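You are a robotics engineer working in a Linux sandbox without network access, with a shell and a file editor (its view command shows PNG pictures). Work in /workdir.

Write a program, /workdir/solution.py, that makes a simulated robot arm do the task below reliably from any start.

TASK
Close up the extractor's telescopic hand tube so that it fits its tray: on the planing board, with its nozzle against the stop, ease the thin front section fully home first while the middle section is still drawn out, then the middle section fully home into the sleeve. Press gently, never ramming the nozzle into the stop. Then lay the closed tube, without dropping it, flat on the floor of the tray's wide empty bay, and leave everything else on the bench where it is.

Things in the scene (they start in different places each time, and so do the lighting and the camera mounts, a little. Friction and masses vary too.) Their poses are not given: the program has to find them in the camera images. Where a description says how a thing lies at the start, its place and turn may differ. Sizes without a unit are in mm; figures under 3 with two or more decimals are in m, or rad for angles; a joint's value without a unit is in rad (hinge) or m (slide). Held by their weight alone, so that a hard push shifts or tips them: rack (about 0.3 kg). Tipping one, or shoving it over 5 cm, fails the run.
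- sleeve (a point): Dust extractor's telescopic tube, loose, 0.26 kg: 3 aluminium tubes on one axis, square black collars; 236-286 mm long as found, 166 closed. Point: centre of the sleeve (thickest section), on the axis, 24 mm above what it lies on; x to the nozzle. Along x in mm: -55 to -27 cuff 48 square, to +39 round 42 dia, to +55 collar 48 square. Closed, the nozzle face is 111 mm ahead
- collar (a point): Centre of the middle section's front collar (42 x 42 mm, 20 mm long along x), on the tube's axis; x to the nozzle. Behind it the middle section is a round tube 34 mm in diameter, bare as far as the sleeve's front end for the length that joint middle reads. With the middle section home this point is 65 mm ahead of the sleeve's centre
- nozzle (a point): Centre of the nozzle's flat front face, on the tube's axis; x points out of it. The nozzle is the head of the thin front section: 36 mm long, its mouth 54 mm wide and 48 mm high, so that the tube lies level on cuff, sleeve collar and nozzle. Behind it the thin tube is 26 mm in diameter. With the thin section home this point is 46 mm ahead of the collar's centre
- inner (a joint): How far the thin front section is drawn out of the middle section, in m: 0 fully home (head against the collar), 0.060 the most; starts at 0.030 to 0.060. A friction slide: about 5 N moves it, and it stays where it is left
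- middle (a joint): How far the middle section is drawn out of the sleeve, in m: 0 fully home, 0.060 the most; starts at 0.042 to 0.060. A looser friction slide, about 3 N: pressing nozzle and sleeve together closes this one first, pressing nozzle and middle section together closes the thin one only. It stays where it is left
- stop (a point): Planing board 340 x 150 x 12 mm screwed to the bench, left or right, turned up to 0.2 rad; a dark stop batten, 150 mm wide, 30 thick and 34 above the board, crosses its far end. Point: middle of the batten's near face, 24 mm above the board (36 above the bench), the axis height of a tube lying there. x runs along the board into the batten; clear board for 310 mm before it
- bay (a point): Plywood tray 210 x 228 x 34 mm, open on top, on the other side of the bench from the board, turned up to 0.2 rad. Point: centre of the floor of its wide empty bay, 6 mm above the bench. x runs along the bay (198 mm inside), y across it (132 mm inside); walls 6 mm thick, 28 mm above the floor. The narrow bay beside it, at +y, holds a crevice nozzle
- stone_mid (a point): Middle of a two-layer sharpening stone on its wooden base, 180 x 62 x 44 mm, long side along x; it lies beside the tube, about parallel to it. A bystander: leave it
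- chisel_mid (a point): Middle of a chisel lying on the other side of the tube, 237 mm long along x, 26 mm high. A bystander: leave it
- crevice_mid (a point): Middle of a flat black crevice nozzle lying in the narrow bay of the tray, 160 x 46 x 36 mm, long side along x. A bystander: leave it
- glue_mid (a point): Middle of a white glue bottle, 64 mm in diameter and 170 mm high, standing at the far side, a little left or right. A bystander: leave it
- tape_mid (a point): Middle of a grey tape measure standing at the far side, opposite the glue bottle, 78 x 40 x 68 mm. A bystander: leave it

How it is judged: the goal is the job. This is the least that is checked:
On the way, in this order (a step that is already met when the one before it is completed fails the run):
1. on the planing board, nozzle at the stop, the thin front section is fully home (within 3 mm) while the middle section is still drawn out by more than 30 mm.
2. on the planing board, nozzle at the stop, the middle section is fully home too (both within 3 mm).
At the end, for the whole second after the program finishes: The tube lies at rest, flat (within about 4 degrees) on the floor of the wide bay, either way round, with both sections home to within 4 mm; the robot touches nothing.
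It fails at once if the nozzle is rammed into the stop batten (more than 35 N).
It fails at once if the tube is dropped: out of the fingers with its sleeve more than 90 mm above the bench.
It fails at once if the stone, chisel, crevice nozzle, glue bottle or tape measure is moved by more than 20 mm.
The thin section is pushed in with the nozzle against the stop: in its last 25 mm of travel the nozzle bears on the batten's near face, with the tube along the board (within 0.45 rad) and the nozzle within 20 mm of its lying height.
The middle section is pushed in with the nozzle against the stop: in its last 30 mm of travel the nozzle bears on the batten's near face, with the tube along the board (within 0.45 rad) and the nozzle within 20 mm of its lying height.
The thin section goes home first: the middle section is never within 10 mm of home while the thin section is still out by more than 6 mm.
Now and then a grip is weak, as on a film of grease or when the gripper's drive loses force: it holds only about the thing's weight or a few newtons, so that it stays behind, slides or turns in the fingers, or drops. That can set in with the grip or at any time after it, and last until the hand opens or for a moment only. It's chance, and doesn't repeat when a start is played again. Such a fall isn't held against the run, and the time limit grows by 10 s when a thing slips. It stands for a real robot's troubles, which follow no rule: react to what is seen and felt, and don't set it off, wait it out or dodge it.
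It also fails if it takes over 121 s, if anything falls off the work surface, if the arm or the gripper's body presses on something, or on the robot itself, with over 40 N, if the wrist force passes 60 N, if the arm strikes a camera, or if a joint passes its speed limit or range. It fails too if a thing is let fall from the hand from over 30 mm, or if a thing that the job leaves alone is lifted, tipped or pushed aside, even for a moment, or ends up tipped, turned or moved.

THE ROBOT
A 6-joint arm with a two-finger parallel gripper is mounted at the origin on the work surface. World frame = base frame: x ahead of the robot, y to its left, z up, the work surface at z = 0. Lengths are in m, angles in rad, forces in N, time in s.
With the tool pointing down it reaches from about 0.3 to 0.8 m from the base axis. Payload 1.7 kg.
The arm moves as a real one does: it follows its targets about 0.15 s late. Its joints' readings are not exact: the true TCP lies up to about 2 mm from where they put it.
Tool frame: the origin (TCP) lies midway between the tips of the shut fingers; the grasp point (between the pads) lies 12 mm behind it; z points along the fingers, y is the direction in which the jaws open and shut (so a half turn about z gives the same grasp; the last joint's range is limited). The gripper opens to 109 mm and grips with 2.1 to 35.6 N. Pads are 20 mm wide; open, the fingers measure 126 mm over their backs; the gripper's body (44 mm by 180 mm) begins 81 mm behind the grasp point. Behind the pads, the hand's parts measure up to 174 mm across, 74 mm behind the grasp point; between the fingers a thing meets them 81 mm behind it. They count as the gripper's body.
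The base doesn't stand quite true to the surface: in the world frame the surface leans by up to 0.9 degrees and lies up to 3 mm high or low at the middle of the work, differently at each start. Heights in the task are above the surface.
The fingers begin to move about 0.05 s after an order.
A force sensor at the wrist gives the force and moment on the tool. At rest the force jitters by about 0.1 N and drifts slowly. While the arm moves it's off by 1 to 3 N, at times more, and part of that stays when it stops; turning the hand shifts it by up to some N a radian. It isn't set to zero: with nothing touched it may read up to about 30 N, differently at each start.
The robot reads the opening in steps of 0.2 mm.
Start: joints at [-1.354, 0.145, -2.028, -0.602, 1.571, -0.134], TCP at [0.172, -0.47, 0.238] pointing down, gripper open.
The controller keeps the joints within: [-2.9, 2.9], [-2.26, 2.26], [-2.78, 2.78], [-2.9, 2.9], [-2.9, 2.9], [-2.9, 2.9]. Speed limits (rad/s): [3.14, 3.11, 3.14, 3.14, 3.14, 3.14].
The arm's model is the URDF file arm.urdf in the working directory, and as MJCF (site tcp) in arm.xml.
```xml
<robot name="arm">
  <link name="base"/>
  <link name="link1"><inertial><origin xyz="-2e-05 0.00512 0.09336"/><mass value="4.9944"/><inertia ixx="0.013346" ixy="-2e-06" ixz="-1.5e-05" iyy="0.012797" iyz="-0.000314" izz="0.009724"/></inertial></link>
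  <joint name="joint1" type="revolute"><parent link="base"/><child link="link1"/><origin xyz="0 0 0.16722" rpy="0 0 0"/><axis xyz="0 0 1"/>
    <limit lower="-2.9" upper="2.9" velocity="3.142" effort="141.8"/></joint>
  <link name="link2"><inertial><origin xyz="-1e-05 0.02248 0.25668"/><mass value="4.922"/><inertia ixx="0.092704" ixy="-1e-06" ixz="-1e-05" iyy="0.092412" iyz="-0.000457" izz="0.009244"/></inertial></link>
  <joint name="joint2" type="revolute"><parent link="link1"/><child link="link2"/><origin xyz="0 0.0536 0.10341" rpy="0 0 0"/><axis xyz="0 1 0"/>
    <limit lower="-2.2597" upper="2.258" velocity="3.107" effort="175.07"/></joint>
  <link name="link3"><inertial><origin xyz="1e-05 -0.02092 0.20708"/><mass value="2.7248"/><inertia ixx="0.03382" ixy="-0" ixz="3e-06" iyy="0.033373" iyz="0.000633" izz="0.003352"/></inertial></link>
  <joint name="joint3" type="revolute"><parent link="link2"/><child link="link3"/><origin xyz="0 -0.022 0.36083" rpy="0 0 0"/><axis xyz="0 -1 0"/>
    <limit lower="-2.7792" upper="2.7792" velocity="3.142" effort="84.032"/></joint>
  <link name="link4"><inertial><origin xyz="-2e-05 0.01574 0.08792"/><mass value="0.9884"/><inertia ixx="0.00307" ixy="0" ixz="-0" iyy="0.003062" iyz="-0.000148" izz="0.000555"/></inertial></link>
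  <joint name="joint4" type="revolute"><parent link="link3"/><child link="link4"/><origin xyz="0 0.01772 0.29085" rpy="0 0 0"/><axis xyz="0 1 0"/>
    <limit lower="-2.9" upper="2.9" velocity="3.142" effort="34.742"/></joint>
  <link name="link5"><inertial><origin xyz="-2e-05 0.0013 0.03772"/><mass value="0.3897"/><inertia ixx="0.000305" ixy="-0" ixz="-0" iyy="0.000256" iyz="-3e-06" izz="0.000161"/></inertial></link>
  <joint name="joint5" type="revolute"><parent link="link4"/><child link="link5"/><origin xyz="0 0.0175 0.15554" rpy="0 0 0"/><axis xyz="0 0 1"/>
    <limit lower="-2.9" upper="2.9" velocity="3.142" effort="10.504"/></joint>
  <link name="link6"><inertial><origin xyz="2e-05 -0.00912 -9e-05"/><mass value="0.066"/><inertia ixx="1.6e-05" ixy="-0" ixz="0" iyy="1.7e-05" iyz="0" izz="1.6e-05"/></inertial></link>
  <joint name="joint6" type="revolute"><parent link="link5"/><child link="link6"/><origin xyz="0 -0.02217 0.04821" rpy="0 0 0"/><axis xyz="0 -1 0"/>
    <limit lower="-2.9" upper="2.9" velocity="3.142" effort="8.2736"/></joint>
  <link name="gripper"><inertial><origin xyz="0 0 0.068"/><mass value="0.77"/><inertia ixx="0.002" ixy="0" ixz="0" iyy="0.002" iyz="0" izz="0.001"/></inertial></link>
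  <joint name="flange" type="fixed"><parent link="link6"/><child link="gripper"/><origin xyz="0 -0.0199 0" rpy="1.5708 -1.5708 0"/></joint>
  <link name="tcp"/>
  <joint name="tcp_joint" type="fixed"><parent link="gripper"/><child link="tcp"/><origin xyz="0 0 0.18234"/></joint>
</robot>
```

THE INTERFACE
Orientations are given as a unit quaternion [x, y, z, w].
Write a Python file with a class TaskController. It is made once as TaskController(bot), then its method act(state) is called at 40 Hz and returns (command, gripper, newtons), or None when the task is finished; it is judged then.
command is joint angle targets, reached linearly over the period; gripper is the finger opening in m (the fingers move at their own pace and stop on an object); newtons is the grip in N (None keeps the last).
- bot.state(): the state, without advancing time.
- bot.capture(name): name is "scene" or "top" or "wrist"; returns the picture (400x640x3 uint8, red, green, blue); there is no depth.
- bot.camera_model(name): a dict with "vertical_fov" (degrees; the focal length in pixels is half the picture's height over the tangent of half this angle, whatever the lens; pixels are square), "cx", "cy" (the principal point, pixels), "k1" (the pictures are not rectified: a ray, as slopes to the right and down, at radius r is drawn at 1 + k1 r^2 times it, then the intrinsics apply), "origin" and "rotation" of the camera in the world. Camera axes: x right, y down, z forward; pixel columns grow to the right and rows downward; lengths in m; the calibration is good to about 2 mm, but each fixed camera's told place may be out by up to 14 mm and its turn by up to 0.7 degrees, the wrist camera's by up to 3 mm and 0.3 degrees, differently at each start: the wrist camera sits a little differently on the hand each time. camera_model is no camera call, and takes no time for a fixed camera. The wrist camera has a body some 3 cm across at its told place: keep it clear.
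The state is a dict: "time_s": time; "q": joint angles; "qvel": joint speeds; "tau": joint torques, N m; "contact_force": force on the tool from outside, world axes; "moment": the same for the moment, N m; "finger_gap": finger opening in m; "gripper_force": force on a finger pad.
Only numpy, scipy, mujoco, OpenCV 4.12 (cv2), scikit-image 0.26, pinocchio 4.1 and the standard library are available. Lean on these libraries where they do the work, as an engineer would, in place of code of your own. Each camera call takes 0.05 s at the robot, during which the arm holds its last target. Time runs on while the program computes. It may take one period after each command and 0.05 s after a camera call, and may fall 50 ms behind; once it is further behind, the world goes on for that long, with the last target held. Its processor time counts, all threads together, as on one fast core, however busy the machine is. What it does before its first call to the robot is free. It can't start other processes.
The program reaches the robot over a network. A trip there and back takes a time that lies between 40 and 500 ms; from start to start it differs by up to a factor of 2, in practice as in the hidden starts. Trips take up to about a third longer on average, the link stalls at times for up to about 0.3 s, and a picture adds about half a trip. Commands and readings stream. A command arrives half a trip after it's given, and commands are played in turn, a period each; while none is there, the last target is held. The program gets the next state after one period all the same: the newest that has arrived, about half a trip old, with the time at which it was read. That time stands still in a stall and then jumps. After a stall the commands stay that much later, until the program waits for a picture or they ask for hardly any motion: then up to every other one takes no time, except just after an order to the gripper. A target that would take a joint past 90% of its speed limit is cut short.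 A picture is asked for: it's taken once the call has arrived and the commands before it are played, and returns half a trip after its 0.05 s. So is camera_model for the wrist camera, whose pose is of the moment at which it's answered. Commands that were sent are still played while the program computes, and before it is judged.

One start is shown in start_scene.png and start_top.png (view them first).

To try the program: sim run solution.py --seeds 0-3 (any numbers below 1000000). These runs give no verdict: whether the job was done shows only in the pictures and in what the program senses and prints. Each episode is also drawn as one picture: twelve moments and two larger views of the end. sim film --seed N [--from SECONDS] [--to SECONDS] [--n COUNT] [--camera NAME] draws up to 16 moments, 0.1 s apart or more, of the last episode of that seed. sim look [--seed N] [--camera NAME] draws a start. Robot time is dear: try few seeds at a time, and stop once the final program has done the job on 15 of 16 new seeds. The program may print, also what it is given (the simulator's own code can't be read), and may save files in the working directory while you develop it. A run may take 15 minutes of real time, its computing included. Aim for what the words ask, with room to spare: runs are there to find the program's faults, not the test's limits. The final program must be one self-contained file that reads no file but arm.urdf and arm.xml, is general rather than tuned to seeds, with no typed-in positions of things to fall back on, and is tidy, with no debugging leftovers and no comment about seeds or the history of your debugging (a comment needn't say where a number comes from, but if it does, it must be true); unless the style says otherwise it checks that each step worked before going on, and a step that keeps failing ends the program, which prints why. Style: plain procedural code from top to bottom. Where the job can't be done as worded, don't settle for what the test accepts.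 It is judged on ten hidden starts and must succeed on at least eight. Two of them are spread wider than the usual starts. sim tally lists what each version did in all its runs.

View /workdir/start_scene.png

View /workdir/start_top.png

```bash
cd /workdir; ls -la; cat arm.xml; sim --help; nproc
```

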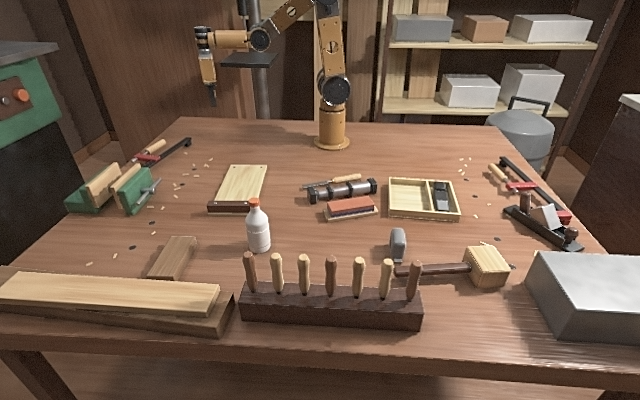

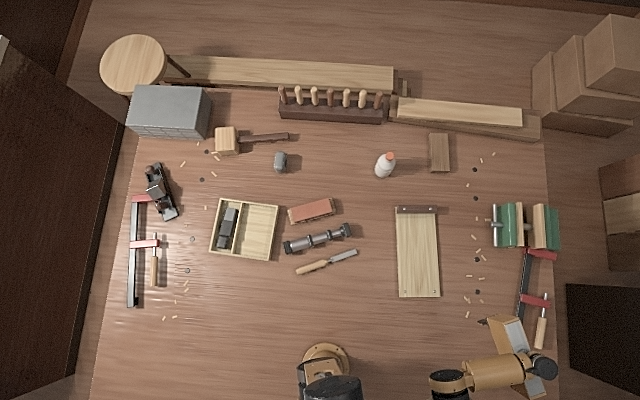

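```text
total 784
drwxr-xr-x  3 agent agent   4096 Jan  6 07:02 .
drwxr-xr-x 23 root  root    4096 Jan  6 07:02 ..
-rw-r--r--  1 agent agent   3046 Jan  1  1970 arm.urdf
-rw-r--r--  1 agent agent   2083 Jan  1  1970 arm.xml
drwxr-xr-x  2 agent agent   4096 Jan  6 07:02 pics
-rw-r--r--  1 agent agent 386093 Jan  1  1970 start_scene.png
-rw-r--r--  1 agent agent 390838 Jan  1  1970 start_top.png
<mujoco model="arm">
  <compiler angle="radian" eulerseq="XYZ"/>
  <worldbody>
    <body name="link1" pos="0 0 0.16722" euler="0 0 0">
      <joint name="joint1" axis="0 0 1" range="-2.9 2.9" armature="4.03"/>
      <inertial pos="-2e-05 0.00512 0.09336" mass="4.9944" fullinertia="0.013346 0.012797 0.009724 -2e-06 -1.5e-05 -0.000314"/>
      <body name="link2" pos="0 0.0536 0.10341" euler="0 0 0">
        <joint name="joint2" axis="0 1 0" range="-2.2597 2.258" armature="6.58"/>
        <inertial pos="-1e-05 0.02248 0.25668" mass="4.922" fullinertia="0.092704 0.092412 0.009244 -1e-06 -1e-05 -0.000457"/>
        <body name="link3" pos="0 -0.022 0.36083" euler="0 0 0">
          <joint name="joint3" axis="0 -1 0" range="-2.7792 2.7792" armature="1.37"/>
          <inertial pos="1e-05 -0.02092 0.20708" mass="2.7248" fullinertia="0.03382 0.033373 0.003352 -0 3e-06 0.000633"/>
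          <body name="link4" pos="0 0.01772 0.29085" euler="0 0 0">
            <joint name="joint4" axis="0 1 0" range="-2.9 2.9" armature="0.226"/>
            <inertial pos="-2e-05 0.01574 0.08792" mass="0.9884" fullinertia="0.00307 0.003062 0.000555 0 -0 -0.000148"/>
            <body name="link5" pos="0 0.0175 0.15554" euler="0 0 0">
              <joint name="joint5" axis="0 0 1" range="-2.9 2.9" armature="0.0662"/>
              <inertial pos="-2e-05 0.0013 0.03772" mass="0.3897" fullinertia="0.000305 0.000256 0.000161 -0 -0 -3e-06"/>
              <body name="link6" pos="0 -0.02217 0.04821" euler="0 0 0">
                <joint name="joint6" axis="0 -1 0" range="-2.9 2.9" armature="0.0197"/>
                <inertial pos="2e-05 -0.00912 -9e-05" mass="0.066" fullinertia="1.6e-05 1.7e-05 1.6e-05 -0 0 0"/>
                <body name="gripper" pos="0 -0.0199 0" euler="1.5708 -1.5708 0">
                  <inertial pos="0 0 0.068" mass="0.77" diaginertia="0.002 0.002 0.001"/>
                  <site name="tcp" pos="0 0 0.18234"/>
                </body>
              </body>
            </body>
          </body>
        </body>
      </body>
    </body>
  </worldbody>
</mujoco>usage: sim [-h] {run,look,film,tally} ...

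positional arguments:
  {run,look,film,tally}

options:
  -h, --help            show this help message and exit
4
```

```bash
cd /workdir; sim run --help; sim look --help; sim film --help; sim tally --help; ls pics; for s in 1 2 3; do sim look --seed $s --camera top; done; sim look --seed 1 --camera wrist; ls pics
```

```text
usage: sim run [-h] [--seeds SEEDS] [--film] program

positional arguments:
  program

options:
  -h, --help     show this help message and exit
  --seeds SEEDS
  --film
usage: sim look [-h] [--seed SEED] [--camera CAMERA]

options:
  -h, --help       show this help message and exit
  --seed SEED
  --camera CAMERA
usage: sim film [-h] [--seed SEED] [--from START] [--to STOP] [--n N]
                [--camera CAMERA]

options:
  -h, --help       show this help message and exit
  --seed SEED
  --from START
  --to STOP
  --n N
  --camera CAMERA
usage: sim tally [-h] [program]

positional arguments:
  program

options:
  -h, --help  show this help message and exit
picture: /workdir/pics/look_1.png
picture: /workdir/pics/look_2.png
picture: /workdir/pics/look_3.png
picture: /workdir/pics/look_4.png
look_1.png
look_2.png
look_3.png
look_4.png
```

View /workdir/pics/look_1.png

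View /workdir/pics/look_2.png

View /workdir/pics/look_3.png

View /workdir/pics/look_4.png

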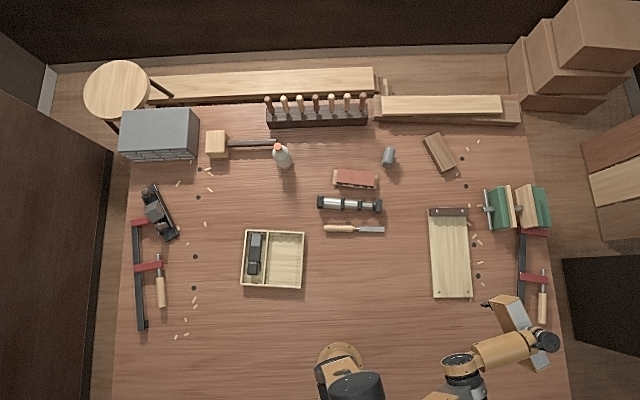

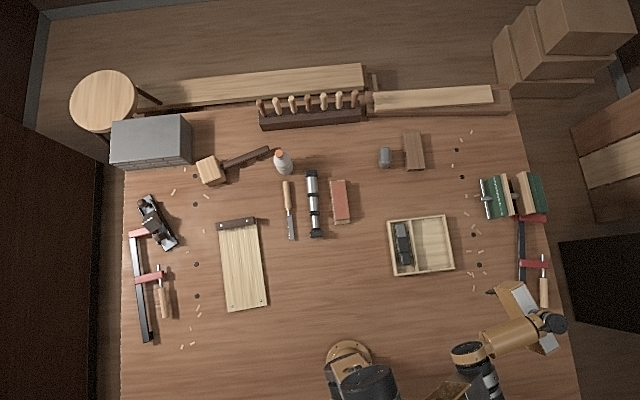

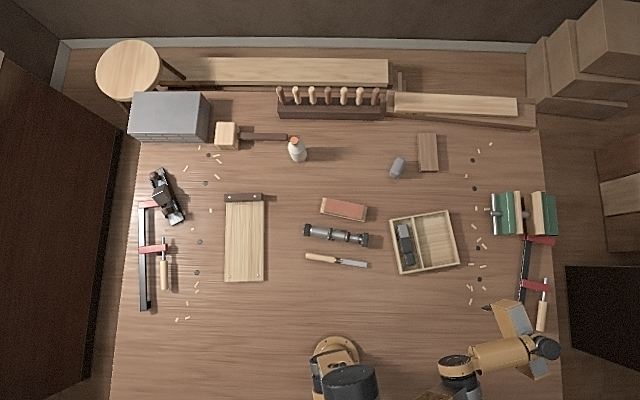

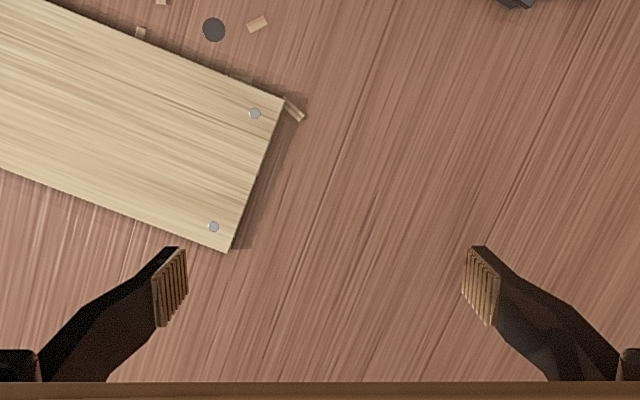

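```bash
cd /workdir; mkdir -p data; for s in 4 5 6 7 8 9 10 11 12 13 14 15; do p=$(sim look --seed $s --camera top | awk '{print $2}'); cp $p data/look_top_$s.png; done
python3 -c "
import cv2,numpy as np
ims=[cv2.imread(f'data/look_top_{s}.png') for s in range(4,16)]
cv2.imwrite('m.png',np.vstack([np.hstack(ims[i*3:i*3+3]) for i in range(4)]))"
cat > probe.py <<'E'
import numpy as np,time
class TaskController:
    def __init__(s,bot):
        s.bot=bot; s.n=0
    def act(s,st):
        print(st)
        for c in ('top','scene','wrist'):
            print(c,s.bot.camera_model(c), s.bot.state()['time_s'])
        return None
E
sim run probe.py --seeds 1
```

View /workdir/m.png

```text
seed 1: ran (1.48 s)
  peaks (forces smoothed over 0.04 s; joint_speed as a share of its limit): {'wrist_N': 0.06, 'joint_speed': 0.0}
  printed:
    {'time_s': 0.0, 'q': array([-1.35400556,  0.14559503, -2.02911644, -0.60192929,  1.57079396,
           -0.13399881]), 'qvel': array([-0.00030946,  0.00043248, -0.00120584,  0.00030439,  0.00237362,
            0.00161989]), 'tau': array([ 2.13474244e-01, -2.40948491e+01,  1.29974887e+01, -3.17759032e+00,
            1.48227546e-02,  6.80936062e-03]), 'contact_force': array([  2.84861606, -17.7528571 ,  -8.10559252]), 'moment': array([ 0.05214841, -0.00122133,  0.03358192]), 'gripper_force': 0.0, 'finger_gap': 0.108853}
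    top {'vertical_fov': 65.87865017329123, 'cx': 331.15400427163, 'cy': 201.29002992896497, 'k1': -0.04171434684286068, 'origin': array([0.35948727, 0.01755568, 1.21668904]), 'rotation': array([-0.68876928,  0.71801544, -0.06753323,  0.07409439])} 0.0
    scene {'vertical_fov': 59.91922073536538, 'cx': 325.6724572852243, 'cy': 201.2066942423542, 'k1': 0.02548829630042654, 'origin': array([1.52800678, 0.05771413, 0.66663912]), 'rotation': array([ 0.60510672,  0.6369388 , -0.34187206, -0.33358403])} 0.0
    wrist {'vertical_fov': 49.2302790278684, 'cx': 321.409686204349, 'cy': 200.649108634292, 'k1': 0.0008211993888331318, 'origin': array([ 0.19784899, -0.52994491,  0.40000355]), 'rotation': array([-0.1731719 ,  0.97755318,  0.11810036, -0.02129749])} 0.1
1 run
```

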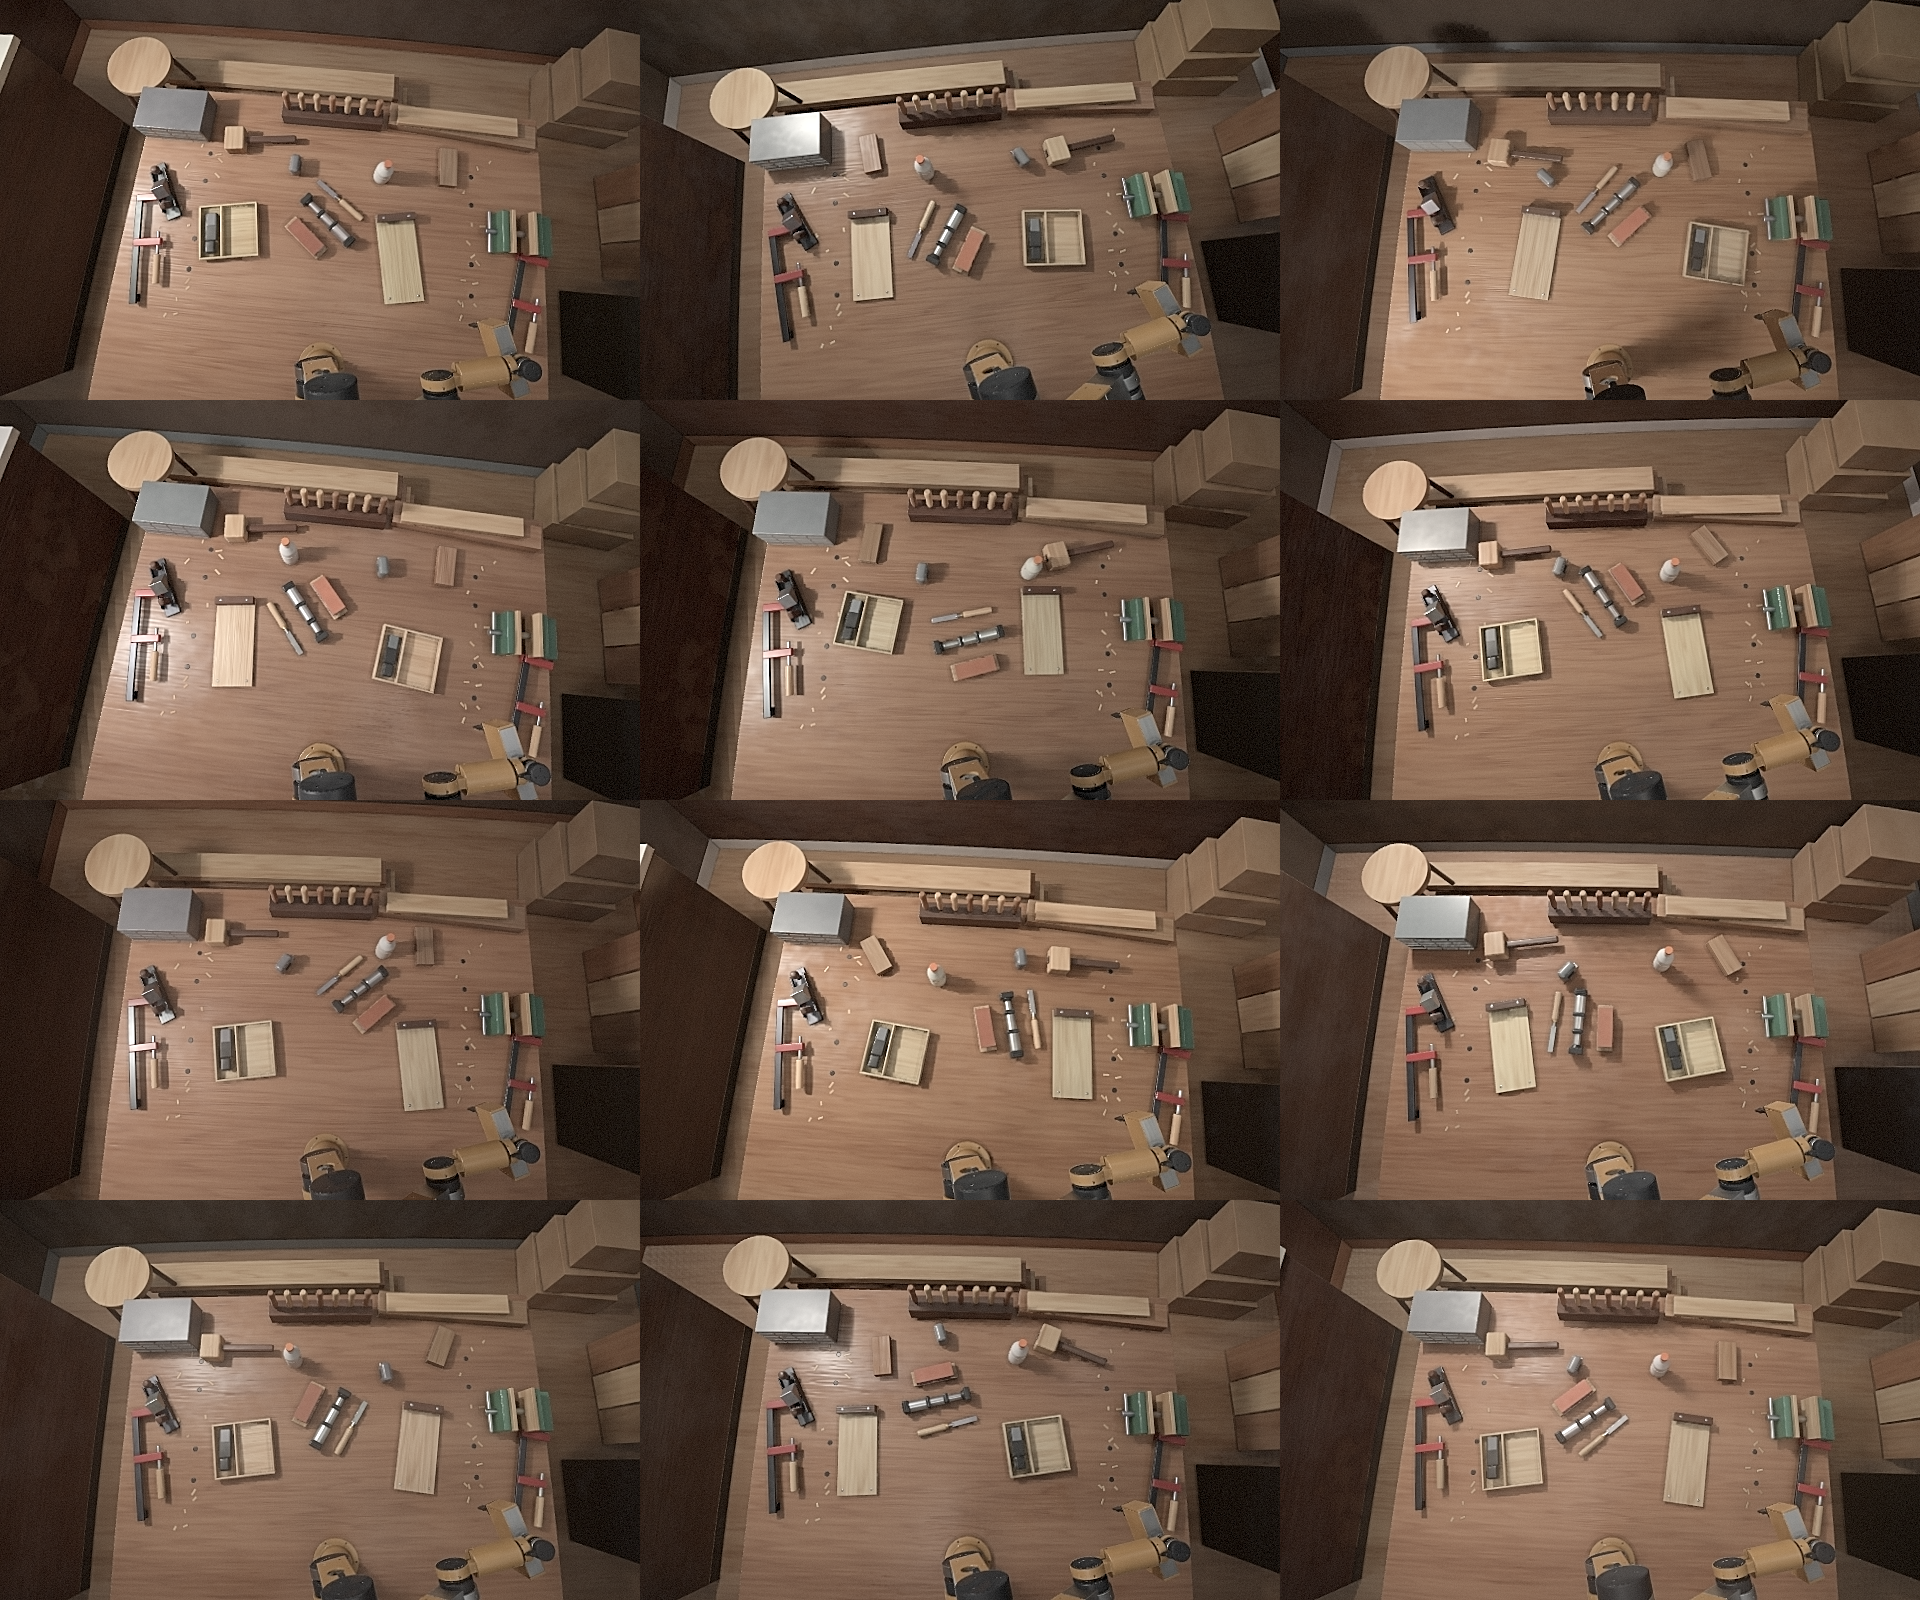

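```bash
cd /workdir; cat > probe.py <<'E'
import numpy as np,pickle,time
class TaskController:
    def __init__(s,bot):
        s.bot=bot
    def act(s,st):
        d={'q':st['q']}
        for c in ('top','scene','wrist'):
            d[c]=(s.bot.capture(c),s.bot.camera_model(c))
        n='data/p_%08d.pkl'%(abs(d['top'][1]['cx'])*1e5)
        pickle.dump(d,open(n,'wb')); print(n,s.bot.state()['time_s'])
        return None
E
time sim run probe.py --seeds 0-19 | grep -E "^seed|data/" | paste - - | tee data/idx.txt
```

```text
seed 0: ran (2.98 s)	    data/p_33115400.pkl 1.5417
seed 1: ran (2.46 s)	    data/p_33115400.pkl 1.0583
seed 2: ran (2.49 s)	    data/p_33115400.pkl 1.1
seed 3: ran (2.49 s)	    data/p_33115400.pkl 1.1
seed 4: ran (2.47 s)	    data/p_33115400.pkl 1.075
seed 5: ran (2.36 s)	    data/p_33115400.pkl 0.9667
seed 6: ran (3.01 s)	    data/p_33115400.pkl 1.5833
seed 7: ran (2.53 s)	    data/p_33115400.pkl 1.1417
seed 8: ran (3.03 s)	    data/p_33115400.pkl 1.575
seed 9: ran (2.9 s)	    data/p_33115400.pkl 1.475
seed 10: ran (2.56 s)	    data/p_33115400.pkl 1.1667
seed 11: ran (3.0 s)	    data/p_33115400.pkl 1.5583
seed 12: ran (2.8 s)	    data/p_33115400.pkl 1.3917
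seed 13: ran (2.49 s)	    data/p_33115400.pkl 1.0917
seed 14: ran (3.13 s)	    data/p_33115400.pkl 1.6667
seed 15: ran (2.51 s)	    data/p_33115400.pkl 1.1
seed 16: ran (3.02 s)	    data/p_33115400.pkl 1.575
seed 17: ran (3.11 s)	    data/p_33115400.pkl 1.6667
seed 18: ran (3.17 s)	    data/p_33115400.pkl 1.7083
seed 19: ran (3.03 s)	    data/p_33115400.pkl 1.5917

real	0m18.700s
user	0m0.026s
sys	0m0.013s
```

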